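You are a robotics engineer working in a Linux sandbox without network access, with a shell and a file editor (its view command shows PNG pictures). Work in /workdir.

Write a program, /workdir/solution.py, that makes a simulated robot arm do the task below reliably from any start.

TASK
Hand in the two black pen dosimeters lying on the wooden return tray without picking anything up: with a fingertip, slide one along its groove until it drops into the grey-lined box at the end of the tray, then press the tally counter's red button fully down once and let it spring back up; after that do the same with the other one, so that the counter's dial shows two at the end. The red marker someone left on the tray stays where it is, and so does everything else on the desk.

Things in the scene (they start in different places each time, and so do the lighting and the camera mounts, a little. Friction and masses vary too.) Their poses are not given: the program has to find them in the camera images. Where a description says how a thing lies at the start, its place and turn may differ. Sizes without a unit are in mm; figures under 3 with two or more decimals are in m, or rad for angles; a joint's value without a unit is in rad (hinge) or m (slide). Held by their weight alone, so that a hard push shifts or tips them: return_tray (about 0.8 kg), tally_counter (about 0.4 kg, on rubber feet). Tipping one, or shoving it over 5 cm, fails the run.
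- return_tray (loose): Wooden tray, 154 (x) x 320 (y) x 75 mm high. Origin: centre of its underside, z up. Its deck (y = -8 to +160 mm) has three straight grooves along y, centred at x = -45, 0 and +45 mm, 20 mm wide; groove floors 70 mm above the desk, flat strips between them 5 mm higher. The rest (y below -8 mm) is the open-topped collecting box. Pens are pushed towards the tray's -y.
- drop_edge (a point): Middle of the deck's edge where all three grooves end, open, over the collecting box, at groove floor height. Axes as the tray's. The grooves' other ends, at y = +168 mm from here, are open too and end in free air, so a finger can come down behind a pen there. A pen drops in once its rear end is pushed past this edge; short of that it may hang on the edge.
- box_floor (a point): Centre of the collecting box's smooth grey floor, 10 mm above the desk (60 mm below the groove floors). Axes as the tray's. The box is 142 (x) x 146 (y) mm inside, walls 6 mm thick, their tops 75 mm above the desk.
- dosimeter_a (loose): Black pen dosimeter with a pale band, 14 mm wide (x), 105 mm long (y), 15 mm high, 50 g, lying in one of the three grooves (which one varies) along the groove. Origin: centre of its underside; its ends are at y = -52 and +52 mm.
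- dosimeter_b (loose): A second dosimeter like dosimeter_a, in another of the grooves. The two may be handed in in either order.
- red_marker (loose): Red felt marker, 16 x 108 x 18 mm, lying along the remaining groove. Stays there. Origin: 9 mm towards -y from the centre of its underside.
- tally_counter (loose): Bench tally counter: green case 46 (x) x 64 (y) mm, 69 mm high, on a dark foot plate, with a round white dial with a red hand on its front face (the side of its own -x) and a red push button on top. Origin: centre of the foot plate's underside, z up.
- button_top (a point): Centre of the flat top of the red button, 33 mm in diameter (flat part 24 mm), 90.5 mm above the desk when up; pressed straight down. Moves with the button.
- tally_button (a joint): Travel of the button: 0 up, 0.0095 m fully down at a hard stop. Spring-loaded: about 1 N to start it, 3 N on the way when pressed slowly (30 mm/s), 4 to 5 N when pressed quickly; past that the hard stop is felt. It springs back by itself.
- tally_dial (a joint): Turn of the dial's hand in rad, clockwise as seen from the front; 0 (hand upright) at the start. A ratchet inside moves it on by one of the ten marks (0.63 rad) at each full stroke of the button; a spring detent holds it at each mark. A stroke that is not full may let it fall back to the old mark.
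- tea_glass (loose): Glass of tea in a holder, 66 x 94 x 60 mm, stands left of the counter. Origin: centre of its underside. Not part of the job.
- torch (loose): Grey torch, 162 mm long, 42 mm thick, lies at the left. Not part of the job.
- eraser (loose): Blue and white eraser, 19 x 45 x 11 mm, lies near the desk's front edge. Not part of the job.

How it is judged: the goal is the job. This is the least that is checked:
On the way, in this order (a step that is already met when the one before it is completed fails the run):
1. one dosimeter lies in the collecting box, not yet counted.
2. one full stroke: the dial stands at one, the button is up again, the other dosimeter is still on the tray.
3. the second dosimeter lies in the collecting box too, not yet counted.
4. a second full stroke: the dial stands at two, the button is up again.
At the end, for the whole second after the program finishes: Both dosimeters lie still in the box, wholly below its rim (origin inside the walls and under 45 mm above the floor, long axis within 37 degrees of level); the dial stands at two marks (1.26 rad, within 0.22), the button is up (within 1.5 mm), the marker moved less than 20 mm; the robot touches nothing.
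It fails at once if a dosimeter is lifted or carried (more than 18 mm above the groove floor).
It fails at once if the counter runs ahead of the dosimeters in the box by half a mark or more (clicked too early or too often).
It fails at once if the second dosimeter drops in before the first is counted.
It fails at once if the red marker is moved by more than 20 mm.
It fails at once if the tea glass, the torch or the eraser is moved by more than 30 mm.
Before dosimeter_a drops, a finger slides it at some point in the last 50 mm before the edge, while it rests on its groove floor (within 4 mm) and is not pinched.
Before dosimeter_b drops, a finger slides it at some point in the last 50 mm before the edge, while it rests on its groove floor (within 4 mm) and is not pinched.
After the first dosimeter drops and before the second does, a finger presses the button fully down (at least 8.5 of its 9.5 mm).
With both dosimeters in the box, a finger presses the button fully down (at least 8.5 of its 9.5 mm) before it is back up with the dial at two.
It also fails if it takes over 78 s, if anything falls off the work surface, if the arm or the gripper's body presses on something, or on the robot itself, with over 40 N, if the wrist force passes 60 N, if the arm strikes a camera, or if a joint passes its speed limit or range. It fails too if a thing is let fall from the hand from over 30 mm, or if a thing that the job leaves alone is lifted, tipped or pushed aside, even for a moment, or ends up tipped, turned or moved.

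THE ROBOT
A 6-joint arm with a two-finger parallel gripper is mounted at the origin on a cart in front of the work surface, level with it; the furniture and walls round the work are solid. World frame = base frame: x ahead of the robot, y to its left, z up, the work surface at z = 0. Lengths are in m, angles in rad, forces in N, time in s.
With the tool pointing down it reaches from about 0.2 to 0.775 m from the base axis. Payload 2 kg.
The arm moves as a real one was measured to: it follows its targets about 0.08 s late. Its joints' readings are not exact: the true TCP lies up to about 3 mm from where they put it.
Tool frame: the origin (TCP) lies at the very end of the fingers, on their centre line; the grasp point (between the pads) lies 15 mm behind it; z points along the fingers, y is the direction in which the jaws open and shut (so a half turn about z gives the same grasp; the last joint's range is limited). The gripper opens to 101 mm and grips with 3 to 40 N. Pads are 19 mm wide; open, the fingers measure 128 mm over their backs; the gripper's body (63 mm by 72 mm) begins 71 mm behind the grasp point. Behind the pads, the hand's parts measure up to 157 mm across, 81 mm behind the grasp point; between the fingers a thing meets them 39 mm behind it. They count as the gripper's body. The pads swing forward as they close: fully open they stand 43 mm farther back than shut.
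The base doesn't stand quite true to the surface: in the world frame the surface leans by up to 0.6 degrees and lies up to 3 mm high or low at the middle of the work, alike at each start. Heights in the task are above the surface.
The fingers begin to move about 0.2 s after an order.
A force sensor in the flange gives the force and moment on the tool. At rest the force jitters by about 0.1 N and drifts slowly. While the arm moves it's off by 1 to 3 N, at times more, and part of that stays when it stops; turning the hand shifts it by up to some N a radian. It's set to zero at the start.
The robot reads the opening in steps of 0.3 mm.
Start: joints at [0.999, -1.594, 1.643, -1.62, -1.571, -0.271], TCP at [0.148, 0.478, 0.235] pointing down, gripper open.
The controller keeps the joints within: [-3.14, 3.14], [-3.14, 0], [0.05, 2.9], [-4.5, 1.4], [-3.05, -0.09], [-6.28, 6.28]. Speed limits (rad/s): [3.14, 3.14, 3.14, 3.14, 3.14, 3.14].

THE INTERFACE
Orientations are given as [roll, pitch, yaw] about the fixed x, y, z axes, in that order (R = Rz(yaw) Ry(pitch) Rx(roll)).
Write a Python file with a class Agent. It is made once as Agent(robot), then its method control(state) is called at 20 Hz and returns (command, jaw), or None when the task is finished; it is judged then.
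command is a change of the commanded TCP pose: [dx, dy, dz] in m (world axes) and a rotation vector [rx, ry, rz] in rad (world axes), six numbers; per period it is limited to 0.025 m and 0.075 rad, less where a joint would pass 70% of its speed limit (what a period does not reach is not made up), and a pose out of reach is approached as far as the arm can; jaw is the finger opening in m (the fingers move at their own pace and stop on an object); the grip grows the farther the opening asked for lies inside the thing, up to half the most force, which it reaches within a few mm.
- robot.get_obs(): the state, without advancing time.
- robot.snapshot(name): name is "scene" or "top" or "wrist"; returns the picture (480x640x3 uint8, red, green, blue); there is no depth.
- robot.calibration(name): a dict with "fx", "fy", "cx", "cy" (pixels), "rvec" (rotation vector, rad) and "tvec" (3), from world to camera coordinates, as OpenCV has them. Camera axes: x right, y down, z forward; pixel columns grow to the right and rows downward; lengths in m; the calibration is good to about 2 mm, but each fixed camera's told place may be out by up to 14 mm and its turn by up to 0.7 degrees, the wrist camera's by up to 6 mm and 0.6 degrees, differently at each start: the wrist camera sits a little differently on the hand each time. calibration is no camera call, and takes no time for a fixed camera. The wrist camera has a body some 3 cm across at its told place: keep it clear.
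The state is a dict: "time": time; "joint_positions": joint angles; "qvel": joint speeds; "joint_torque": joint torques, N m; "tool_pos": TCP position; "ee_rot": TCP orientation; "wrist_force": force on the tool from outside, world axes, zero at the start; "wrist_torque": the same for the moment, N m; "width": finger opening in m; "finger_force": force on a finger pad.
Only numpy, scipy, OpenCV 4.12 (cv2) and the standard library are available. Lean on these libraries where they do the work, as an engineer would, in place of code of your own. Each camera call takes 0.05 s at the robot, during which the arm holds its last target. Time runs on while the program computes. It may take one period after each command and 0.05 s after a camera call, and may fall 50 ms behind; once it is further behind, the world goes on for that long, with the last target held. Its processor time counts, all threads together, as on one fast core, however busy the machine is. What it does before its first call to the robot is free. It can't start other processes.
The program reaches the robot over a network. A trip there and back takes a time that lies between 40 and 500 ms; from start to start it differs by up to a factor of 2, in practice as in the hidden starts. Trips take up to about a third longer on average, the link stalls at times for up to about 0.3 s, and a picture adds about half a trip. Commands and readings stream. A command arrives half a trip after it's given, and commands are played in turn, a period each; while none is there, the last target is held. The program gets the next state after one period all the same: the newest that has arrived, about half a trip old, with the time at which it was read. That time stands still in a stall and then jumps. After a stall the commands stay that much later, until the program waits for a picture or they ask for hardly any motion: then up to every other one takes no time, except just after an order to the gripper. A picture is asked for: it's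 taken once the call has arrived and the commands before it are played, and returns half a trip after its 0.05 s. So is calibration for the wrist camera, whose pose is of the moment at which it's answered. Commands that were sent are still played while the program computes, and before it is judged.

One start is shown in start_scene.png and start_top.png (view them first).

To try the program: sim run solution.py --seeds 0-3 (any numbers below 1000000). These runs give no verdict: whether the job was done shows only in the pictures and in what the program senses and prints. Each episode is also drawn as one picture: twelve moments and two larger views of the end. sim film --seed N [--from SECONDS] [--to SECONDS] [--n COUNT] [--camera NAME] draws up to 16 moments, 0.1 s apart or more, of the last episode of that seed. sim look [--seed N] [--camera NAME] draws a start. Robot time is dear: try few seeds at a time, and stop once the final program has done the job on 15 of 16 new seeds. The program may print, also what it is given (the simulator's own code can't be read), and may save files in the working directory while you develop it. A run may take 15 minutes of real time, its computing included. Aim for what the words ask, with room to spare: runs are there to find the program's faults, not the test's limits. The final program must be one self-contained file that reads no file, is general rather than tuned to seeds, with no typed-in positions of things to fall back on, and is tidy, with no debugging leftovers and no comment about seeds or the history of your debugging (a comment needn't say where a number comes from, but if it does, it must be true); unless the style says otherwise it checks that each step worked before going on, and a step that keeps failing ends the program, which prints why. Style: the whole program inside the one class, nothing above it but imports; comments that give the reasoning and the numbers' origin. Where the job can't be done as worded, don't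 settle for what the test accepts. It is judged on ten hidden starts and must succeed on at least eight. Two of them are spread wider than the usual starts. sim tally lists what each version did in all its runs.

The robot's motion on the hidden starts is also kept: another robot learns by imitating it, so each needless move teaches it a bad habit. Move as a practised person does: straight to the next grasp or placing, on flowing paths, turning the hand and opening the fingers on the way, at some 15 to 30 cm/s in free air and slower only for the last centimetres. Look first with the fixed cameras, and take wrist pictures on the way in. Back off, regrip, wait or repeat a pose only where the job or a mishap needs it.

View /workdir/start_scene.png

View /workdir/start_top.png

```bash
cd /workdir; ls -la; sim --help; sim run --help; sim look --help; sim film --help; nproc; python3 -c "import cv2,scipy,numpy;print(cv2.__version__,scipy.__version__,numpy.__version__)"
```

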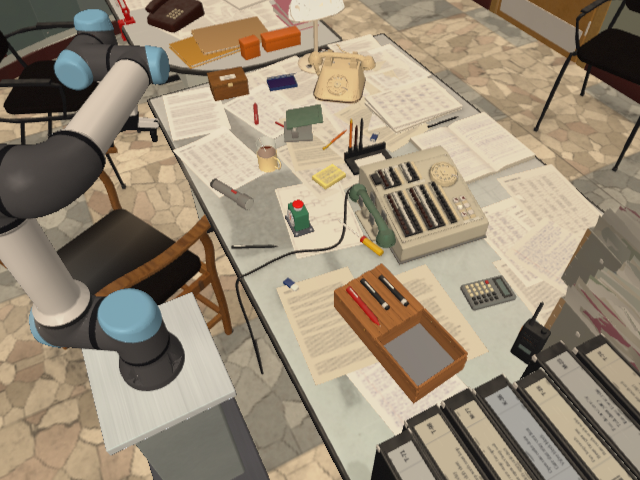

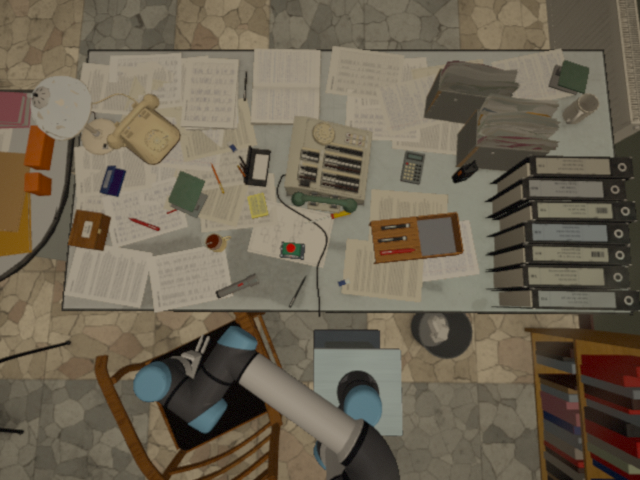

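```text
total 876
drwxr-xr-x  3 agent agent   4096 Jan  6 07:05 .
drwxr-xr-x 23 root  root    4096 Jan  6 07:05 ..
drwxr-xr-x  2 agent agent   4096 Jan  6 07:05 pics
-rw-r--r--  1 agent agent 474729 Jan  1  1970 start_scene.png
-rw-r--r--  1 agent agent 407103 Jan  1  1970 start_top.png
usage: sim [-h] {run,look,film,tally} ...

positional arguments:
  {run,look,film,tally}

options:
  -h, --help            show this help message and exit
usage: sim run [-h] [--seeds SEEDS] [--film] program

positional arguments:
  program

options:
  -h, --help     show this help message and exit
  --seeds SEEDS
  --film
usage: sim look [-h] [--seed SEED] [--camera CAMERA]

options:
  -h, --help       show this help message and exit
  --seed SEED
  --camera CAMERA
usage: sim film [-h] [--seed SEED] [--from START] [--to STOP] [--n N]
                [--camera CAMERA]

options:
  -h, --help       show this help message and exit
  --seed SEED
  --from START
  --to STOP
  --n N
  --camera CAMERA
4
4.12.0 1.16.1 2.3.5
```

```bash
cd /workdir; mkdir -p dev; cat > probe0.py <<'E'
import numpy as np, cv2, pickle, time, os
class Agent:
    def __init__(s, robot):
        s.r=robot
    def control(s, st):
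        d={'st':st}
        for n in ('scene','top','wrist'):
            d[n]=(s.r.snapshot(n), s.r.calibration(n))
            print(n, d[n][1], s.r.get_obs()['time'])
        print(st)
        pickle.dump(d,open('/workdir/dev/p0_%d.pkl'%len(os.listdir('/workdir/dev')),'wb'))
        return None
E
sim run probe0.py --seeds 0-1; ls dev pics; sim look --seed 2; sim look --seed 2 --camera wrist; sim tally
```

```text
seed 0: ran (1.72 s)
  peaks (forces smoothed over 0.04 s; joint_speed as a share of its limit): {'wrist_N': 0.02, 'joint_speed': 0.0}
  printed:
    scene {'fx': 522.3894515548197, 'fy': 522.3894515548197, 'cx': 319.3807577686957, 'cy': 234.844796531686, 'rvec': array([ 2.36132727, -0.56366086,  0.17386023]), 'tvec': array([-0.38726442,  0.30919335,  1.26942838])} 0.1
    top {'fx': 379.0521562865465, 'fy': 379.0521562865465, 'cx': 320.85680499410876, 'cy': 244.82636178737093, 'rvec': array([ 2.15526352, -2.16127095,  0.14074099]), 'tvec': array([0.14632542, 0.53175297, 1.36390306])} 0.2083
    wrist {'fx': 429.73568143956373, 'fy': 429.73568143956373, 'cx': 315.42278401967263, 'cy': 244.04841548961087, 'rvec': array([-2.68889834,  0.40656394,  0.08938739]), 'tvec': array([0.02149497, 0.37364993, 0.61774905])} 0.4
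    {'time': 0.0, 'joint_positions': array([ 0.9987  , -1.5939  ,  1.6434  , -1.6203  , -1.5708  , -0.271308]), 'qvel': array([ 0.00064166, -0.00046662, -0.00110988, -0.00088563, -0.00042073,
           -0.00033974]), 'joint_torque': array([-2.63800411e-02, -2.14014268e+01, -2.25099891e+01, -2.44674130e+00,
           -6.65035265e-03,  1.72157264e-02]), 'tool_pos': array([0.14813003, 0.47754668, 0.23499387]), 'ee_rot': array([ 3.14158813e+00, -2.55445470e-06,  1.27000800e+00]), 'wrist_force': array([0., 0., 0.]), 'wrist_torque': array([-8.06386705e-05, -1.13461186e-03,  6.86338511e-04]), 'finger_force': 0.0, 'width': 0.10082}
seed 1: ran (1.8 s)
  peaks (forces smoothed over 0.04 s; joint_speed as a share of its limit): {'wrist_N': 0.02, 'joint_speed': 0.0}
  printed:
    scene {'fx': 522.3894515548197, 'fy': 522.3894515548197, 'cx': 319.3807577686957, 'cy': 234.844796531686, 'rvec': array([ 2.36374905, -0.54181082,  0.20217713]), 'tvec': array([-0.42063316,  0.3238333 ,  1.24035666])} 0.1083
    top {'fx': 379.0521562865465, 'fy': 379.0521562865465, 'cx': 320.85680499410876, 'cy': 244.82636178737093, 'rvec': array([ 2.14948775, -2.19035033,  0.11463271]), 'tvec': array([0.14715004, 0.48629816, 1.36614363])} 0.2667
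    wrist {'fx': 429.73568143956373, 'fy': 429.73568143956373, 'cx': 315.42278401967263, 'cy': 244.04841548961087, 'rvec': array([-2.68889852,  0.4065637 ,  0.08938752]), 'tvec': array([0.02149482, 0.37364754, 0.61775853])} 0.4667
    {'time': 0.0, 'joint_positions': array([ 0.9987  , -1.5939  ,  1.6434  , -1.6203  , -1.5708  , -0.271296]), 'qvel': array([-0.00041331,  0.00027706, -0.00088487, -0.0003142 ,  0.00251494,
            0.00099139]), 'joint_torque': array([-1.70565064e-02, -2.14578061e+01, -2.24887095e+01, -2.44035627e+00,
            4.08603055e-02,  4.00558366e-02]), 'tool_pos': array([0.14813003, 0.47754668, 0.23499387]), 'ee_rot': array([ 3.14158813e+00, -2.55450898e-06,  1.26999600e+00]), 'wrist_force': array([0., 0., 0.]), 'wrist_torque': array([0.0131508 , 0.00876669, 0.00495536]), 'finger_force': 0.0, 'width': 0.10082}
2 run
dev:
p0_0.pkl
p0_1.pkl

pics:
picture: /workdir/pics/look_1.png
picture: /workdir/pics/look_2.png
version 1, probe0.py: 2 runs, on seeds 0-1; peak wrist force 0 N, highest fall 0 mm, largest shift of a thing to be left alone 0 mm
The program as it stands hasn't run.
```

View /workdir/pics/look_1.png

View /workdir/pics/look_2.png

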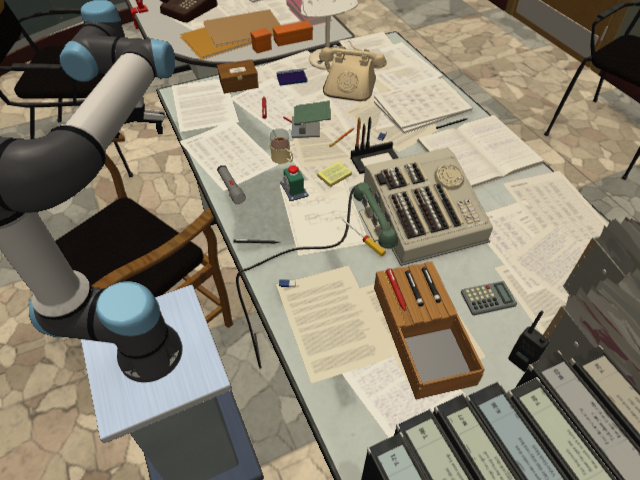

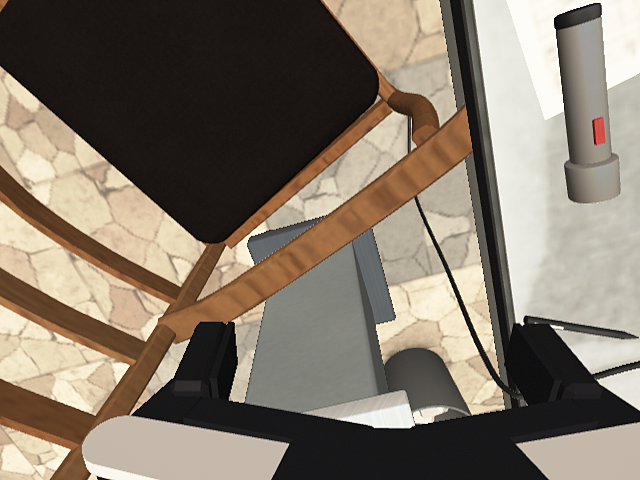

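```bash
cd /workdir; cat > dev/a.py <<'E'
import pickle,numpy as np,cv2
from scipy.spatial.transform import Rotation as R
np.set_printoptions(precision=4,suppress=True)
for i in (0,1):
    d=pickle.load(open(f'dev/p0_{i}.pkl','rb'))
    st=d['st'];Rt=R.from_euler('xyz',st['ee_rot']).as_matrix()
    for n in('scene','top','wrist'):
        im,c=d[n];Rc=R.from_rotvec(c['rvec']).as_matrix();p=-Rc.T@c['tvec']
        print(n,p,Rc[2])
        cv2.imwrite(f'dev/{n}{i}.png',im[...,::-1])
    print(Rt.T@(p-st['tool_pos']));print(Rt.T@Rc.T); print(Rt)
E
python3 dev/a.py; for s in 3 4 5 6 7 8 9 10 11 12 13 14; do sim look --seed $s --camera top; done
```

```text
scene [ 0.1092 -0.729   1.1461] [ 0.2725  0.6016 -0.7509]
top [0.3566 0.151  1.4193] [ 0.1257 -0.0044 -0.9921]
wrist [0.156  0.575  0.4083] [-0.1231 -0.3942 -0.9108]
[ 0.0954 -0.0213 -0.1733]
[[ 0.0004 -0.9108 -0.413 ]
 [ 1.      0.0008 -0.0008]
 [ 0.0011 -0.413   0.9108]]
[[ 0.2963  0.9551  0.    ]
 [ 0.9551 -0.2963  0.    ]
 [ 0.      0.     -1.    ]]
scene [ 0.1288 -0.7083  1.141 ] [ 0.2868  0.5992 -0.7474]
top [0.3464 0.1433 1.4085] [ 0.1025 -0.0038 -0.9947]
wrist [0.156  0.575  0.4084] [-0.1231 -0.3942 -0.9108]
[ 0.0954 -0.0213 -0.1734]
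[[ 0.0004 -0.9108 -0.413 ]
 [ 1.      0.0008 -0.0008]
 [ 0.0011 -0.413   0.9108]]
[[ 0.2963  0.9551  0.    ]
 [ 0.9551 -0.2963  0.    ]
 [ 0.      0.     -1.    ]]
picture: /workdir/pics/look_3.png
picture: /workdir/pics/look_4.png
picture: /workdir/pics/look_5.png
picture: /workdir/pics/look_6.png
picture: /workdir/pics/look_7.png
picture: /workdir/pics/look_8.png
picture: /workdir/pics/look_9.png
picture: /workdir/pics/look_10.png
picture: /workdir/pics/look_11.png
picture: /workdir/pics/look_12.png
picture: /workdir/pics/look_13.png
picture: /workdir/pics/look_14.png
```

```bash
cd /workdir; python3 -c "
import cv2,numpy as np
ims=[cv2.resize(cv2.imread(f'pics/look_{i}.png')[150:330,190:510],None,fx=1.8,fy=1.8,interpolation=cv2.INTER_CUBIC) for i in range(3,15)]
cv2.imwrite('dev/m.png',np.vstack([np.hstack(ims[i:i+3]) for i in range(0,12,3)]))
a=cv2.imread('dev/scene0.png')[170:420,250:510];b=cv2.imread('dev/top0.png')[170:310,230:490]
cv2.imwrite('dev/z.png',cv2.resize(np.vstack([a,b]),None,fx=3.5,fy=3.5,interpolation=cv2.INTER_CUBIC))
"
```

View /workdir/dev/m.png

View /workdir/dev/z.png

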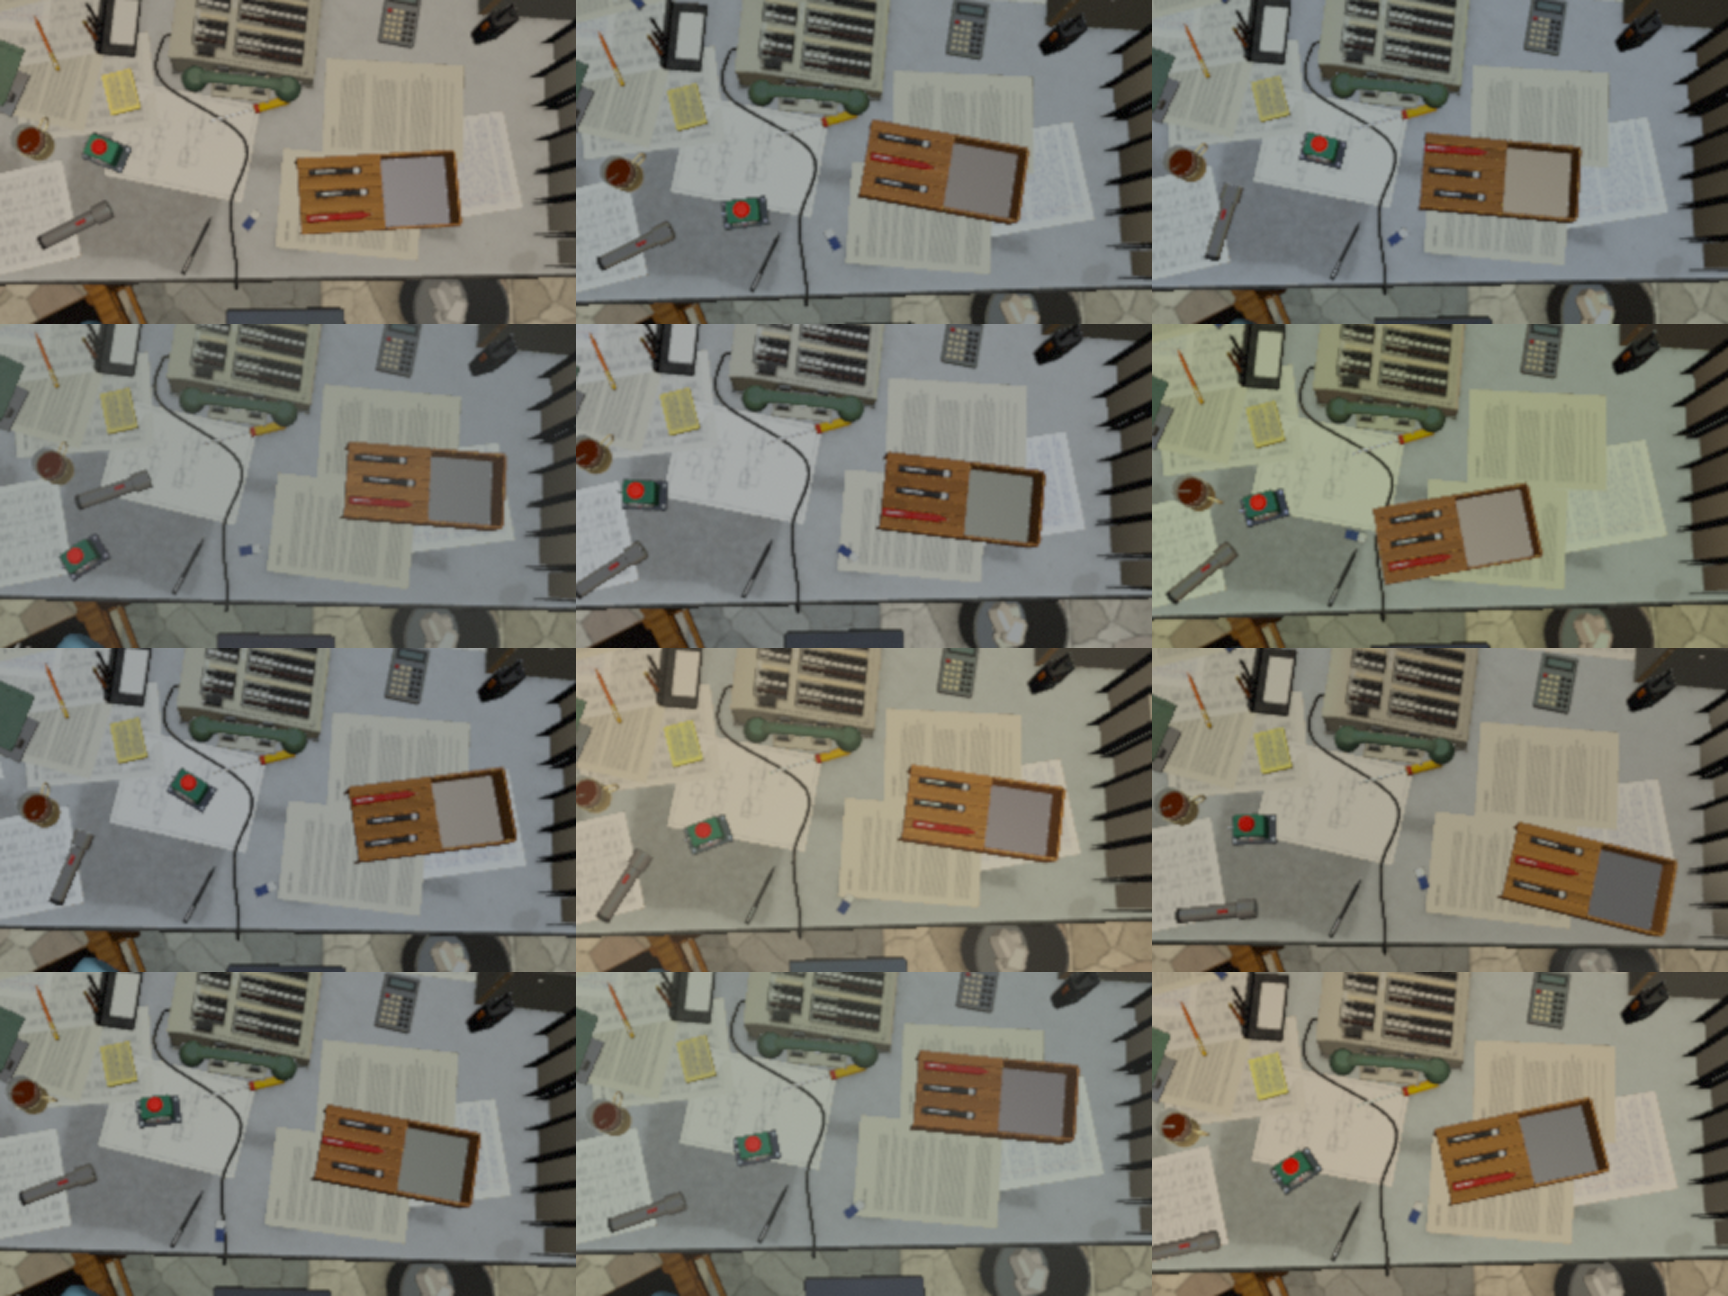

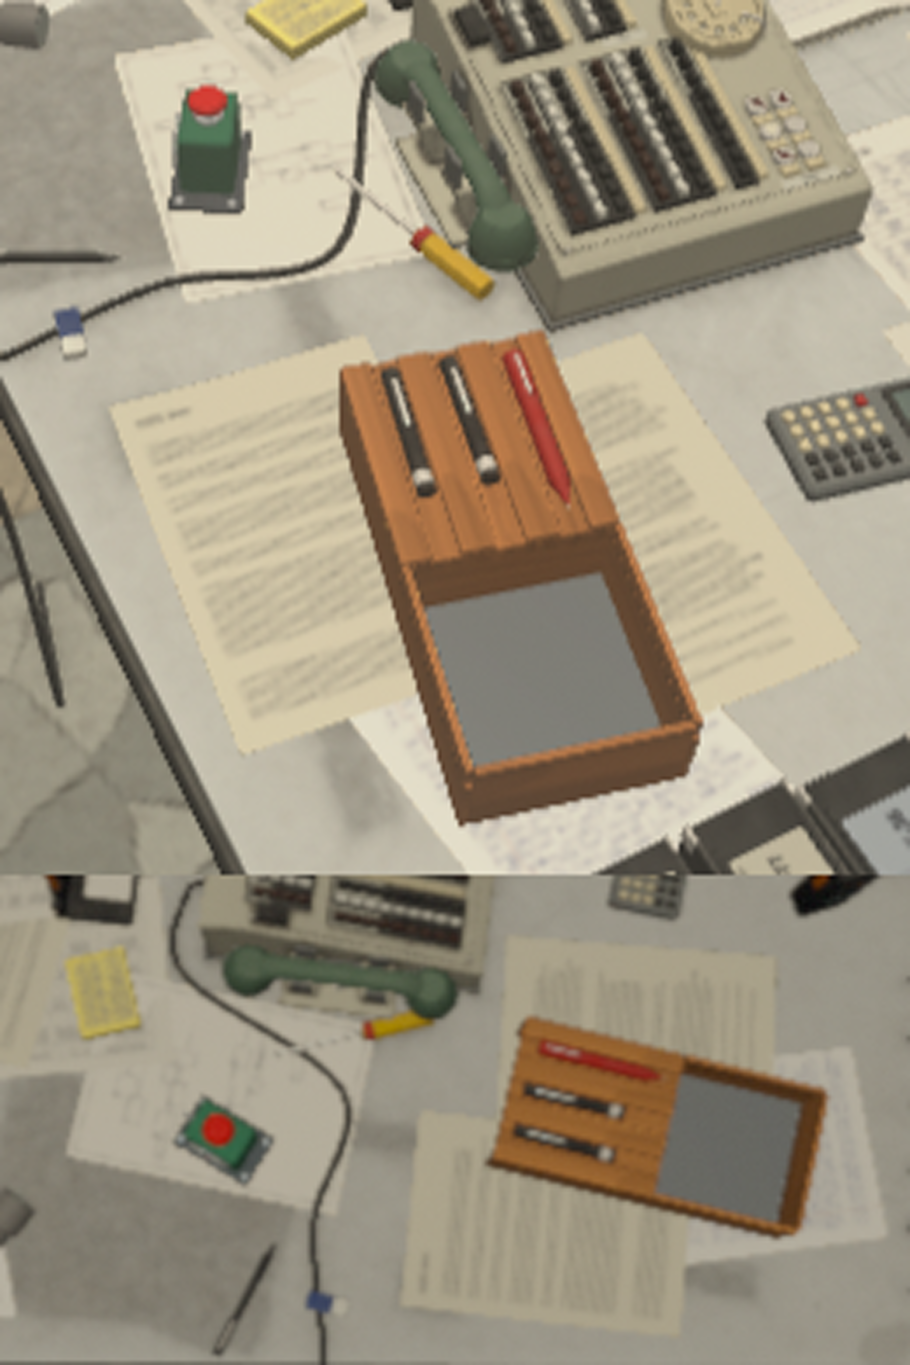

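```bash
cd /workdir; cat > dev/b.py <<'E'
import cv2,numpy as np
for i in range(3,15):
    im=cv2.imread(f'pics/look_{i}.png');h=cv2.cvtColor(im,cv2.COLOR_BGR2HSV)
    m=((h[...,0]>5)&(h[...,0]<25)&(h[...,1]>110)&(h[...,2]>35)).astype(np.uint8)
    m[:170]=0;m[310:]=0;m[:,:310]=0;m[:,500:]=0
    n,l,s,c=cv2.connectedComponentsWithStats(m);k=1+s[1:,4].argmax()
    ring=(cv2.dilate((l==k).astype(np.uint8),np.ones((15,15)))>0)&~(cv2.dilate((l==k).astype(np.uint8),np.ones((5,5)))>0)
    print(i,s[k],np.percentile(h[l==k],[5,50,95],axis=0).T.astype(int).tolist(),np.percentile(h[ring],[50,95],axis=0).T.astype(int).tolist())
E
python3 dev/b.py
cat > probe1.py <<'E'
import numpy as np, cv2, pickle, os
from scipy.spatial.transform import Rotation as Ro
class Agent:
    def __init__(s, robot):
        s.r=robot; s.g=None; s.log=[]; s.pics=[]; s.jaw=0.101; s.tag=''
    def control(s, st):
        s.st=st
        if s.g is None:
            s.p=st['tool_pos'].copy(); s.yaw=st['ee_rot'][2]; s.g=s.run()
        c=next(s.g,None)
        s.log.append((st,s.p.copy(),s.tag))
        if c is None:
            pickle.dump((s.log,s.pics),open('/workdir/dev/p1_%d.pkl'%len([f for f in os.listdir('/workdir/dev') if f.startswith('p1_')]),'wb'))
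            return None
        return c,s.jaw
    def pic(s,n):
        im=s.r.snapshot(n); o=s.r.get_obs(); c=s.r.calibration(n)
        s.pics.append((n,im,c,o,s.p.copy(),s.yaw)); return im,c
    def step(s,p,yaw):
        c=np.r_[p-s.p,0,0,yaw-s.yaw]; s.p=np.array(p,float); s.yaw=yaw; return c
    def move(s,p,yaw=None,v=0.25):
        yaw=s.yaw if yaw is None else yaw
        p0,y0=s.p.copy(),s.yaw; p=np.array(p,float)
        n=int(max(np.linalg.norm(p-p0)/v*1.5,abs(yaw-y0)*1.5,0.4)/0.05)
        for i in range(1,n+1):
            u=i/n;u=u*u*(3-2*u); yield s.step(p0+(p-p0)*u,y0+(yaw-y0)*u)
    def wait(s,n):
        for i in range(n): yield np.zeros(6)
    def back(s,c,uv,z):
        R=Ro.from_rotvec(c['rvec']).as_matrix();o=-R.T@c['tvec'];uv=np.atleast_2d(uv)
        d=np.c_[(uv[:,0]-c['cx'])/c['fx'],(uv[:,1]-c['cy'])/c['fy'],np.ones(len(uv))]@R
        return o+d*((z-o[2])/d[:,2])[:,None]
    def touch(s,zmin,lim,v):
        yield from s.wait(12); f0=s.st['wrist_force'][2]
        while s.p[2]>zmin and s.st['wrist_force'][2]-f0<lim:
            yield s.step(s.p-[0,0,v*0.05],s.yaw)
        yield from s.wait(10)
    def button(s,im,c):
        h=cv2.cvtColor(im,cv2.COLOR_RGB2HSV)
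        red=(((h[...,0]<6)|(h[...,0]>172))&(h[...,1]>140)&(h[...,2]>70)).astype(np.uint8)
        gr=((h[...,0]>55)&(h[...,0]<95)&(h[...,1]>80))
        n,l,st,ce=cv2.connectedComponentsWithStats(red);best=(0,None)
        for k in range(1,n):
            if st[k,4]<30: continue
            r=int(np.sqrt(st[k,4]/3.14)*1.2)|1
            ring=cv2.dilate((l==k).astype(np.uint8),np.ones((r+2,r+2),np.uint8))>0
            sc=gr[ring].sum()
            if sc>best[0]: best=(sc,ce[k])
        return s.back(c,best[1],0.088)[0]
    def run(s):
        im,c=s.pic('top'); s.pic('scene'); s.pic('wrist')
        h=cv2.cvtColor(im,cv2.COLOR_RGB2HSV)
        m=((h[...,0]>5)&(h[...,0]<25)&(h[...,1]>110)&(h[...,2]>35)).astype(np.uint8)
        m[:170]=0;m[310:]=0;m[:,:310]=0;m[:,500:]=0
        n,l,st,_=cv2.connectedComponentsWithStats(m);k=1+st[1:,4].argmax()
        P=s.back(c,np.argwhere(l==k)[:,::-1],0.075)[:,:2]
        (cx,cy),(w,hh),a=cv2.minAreaRect((P*1000).astype(np.float32));a=np.radians(a)
        ey=np.array([np.cos(a),np.sin(a),0]) if w>hh else np.array([-np.sin(a),np.cos(a),0])
        C=np.array([cx,cy,0])/1000
        if (P.mean(0)-C[:2])@ey[:2]<0: ey=-ey
        ex=np.cross(ey,[0,0,1]);yaw=np.arctan2(ey[1],ey[0]);B=s.button(im,c);print(C,yaw,w,hh,B)
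        Z=np.array([0,0,1.])
        yield from s.move(C+0.18*ey+0.2*Z,yaw); yield from s.wait(5); s.pic('wrist')
        s.jaw=0; yield from s.wait(30); s.pic('wrist')
        for p,dy in ((C+0.2*ey+0.13*Z,0),(C+0.08*ey+0.2*Z,0),(C+0.05*ey+0.2*Z,0.9),(C+0.05*ey+0.2*Z,-0.9)):
            yield from s.move(p,yaw+dy); yield from s.wait(5); s.pic('wrist')
        yield from s.move(C+0.008*ey+0.022*ex+0.12*Z,yaw)
        yield from s.move(C+0.008*ey+0.022*ex+0.084*Z,yaw); s.tag='deck'
        yield from s.touch(0.065,4,0.004); s.tag=''; s.pic('wrist'); s.pic('scene')
        yield from s.move(s.p+0.07*Z)
        yield from s.move(np.r_[B[:2],0.14]); yield from s.wait(5); s.pic('top'); s.pic('scene')
        im,c=s.pic('wrist')
        yield from s.move(np.r_[B[:2],0.14]+0.03*ex,3.0); yield from s.wait(5)
        im,c=s.pic('wrist'); B2=s.button(im,c);print(B2)
        if np.linalg.norm(B2-B)<0.03:B=B2
        yield from s.move(np.r_[B[:2],0.099]); s.tag='btn'
        yield from s.touch(0.07,8,0.005);  s.pic('wrist')
        for i in range(30): yield s.step(s.p+[0,0,0.0006],s.yaw)
        yield from s.wait(10);s.tag=''
        yield from s.move(s.p+0.03*Z); yield from s.wait(5); s.pic('wrist'); s.pic('scene')
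E
sim run probe1.py --seeds 0-1
```

```text
3 [ 355  234   92   46 2010] [[13, 16, 17], [126, 167, 181], [59, 129, 138]] [[21, 22], [38, 44], [161, 174]]
4 [ 348  217   93   57 2093] [[13, 15, 16], [126, 155, 184], [59, 117, 124]] [[42, 100], [16, 19], [147, 167]]
5 [ 339  224   89   49 1904] [[13, 15, 17], [124, 157, 189], [51, 109, 115]] [[51, 104], [23, 36], [146, 165]]
6 [ 382  216   50   45 1503] [[13, 15, 16], [117, 128, 133], [103, 120, 126]] [[39, 85], [18, 21], [144, 156]]
7 [ 359  222   91   52 2047] [[13, 15, 16], [125, 162, 187], [48, 108, 121]] [[40, 105], [13, 17], [149, 171]]
8 [ 313  239   94   55 1933] [[12, 15, 17], [126, 158, 187], [66, 116, 124]] [[35, 49], [39, 52], [144, 174]]
9 [ 383  217   93   52 1957] [[13, 15, 16], [128, 163, 193], [47, 108, 119]] [[48, 105], [15, 23], [145, 166]]
10 [ 371  215   91   54 2151] [[12, 16, 17], [128, 158, 171], [79, 142, 152]] [[22, 30], [33, 52], [168, 188]]
11 [ 384  247   98   63 2328] [[14, 16, 17], [132, 173, 188], [75, 122, 131]] [[23, 30], [24, 46], [141, 166]]
12 [ 365  224   91   56 2015] [[12, 15, 16], [127, 162, 187], [50, 113, 123]] [[42, 96], [16, 21], [147, 166]]
13 [ 377  194   92   51 1917] [[13, 15, 15], [114, 136, 143], [73, 115, 127]] [[35, 80], [13, 29], [155, 170]]
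14 [ 347  220   97   59 2134] [[13, 16, 17], [129, 170, 187], [56, 128, 136]] [[21, 30], [47, 53], [167, 181]]
seed 0: ran (34.83 s)
  peaks (forces smoothed over 0.04 s; joint_speed as a share of its limit): {'wrist_N': 26.94, 'joint_speed': 0.35}
  printed:
    [ 0.53714191 -0.20309201  0.        ] 1.3232801377121146 321.9698181152344 159.74110412597656 [0.53456399 0.24801317 0.088     ]
    [0.52807994 0.24514922 0.088     ]
seed 1: ran (32.74 s)
  peaks (forces smoothed over 0.04 s; joint_speed as a share of its limit): {'wrist_N': 35.96, 'joint_speed': 0.34}
  printed:
    [ 0.54186169 -0.15895401  0.        ] 1.7965646264286304 151.15953063964844 319.1949768066406 [0.50119567 0.35008218 0.088     ]
    [0.512212   0.32679893 0.088     ]
seed 0 drawn, picture: /workdir/pics/film_4_0.png
seed 1 drawn, picture: /workdir/pics/film_4_1.png
2 run
```

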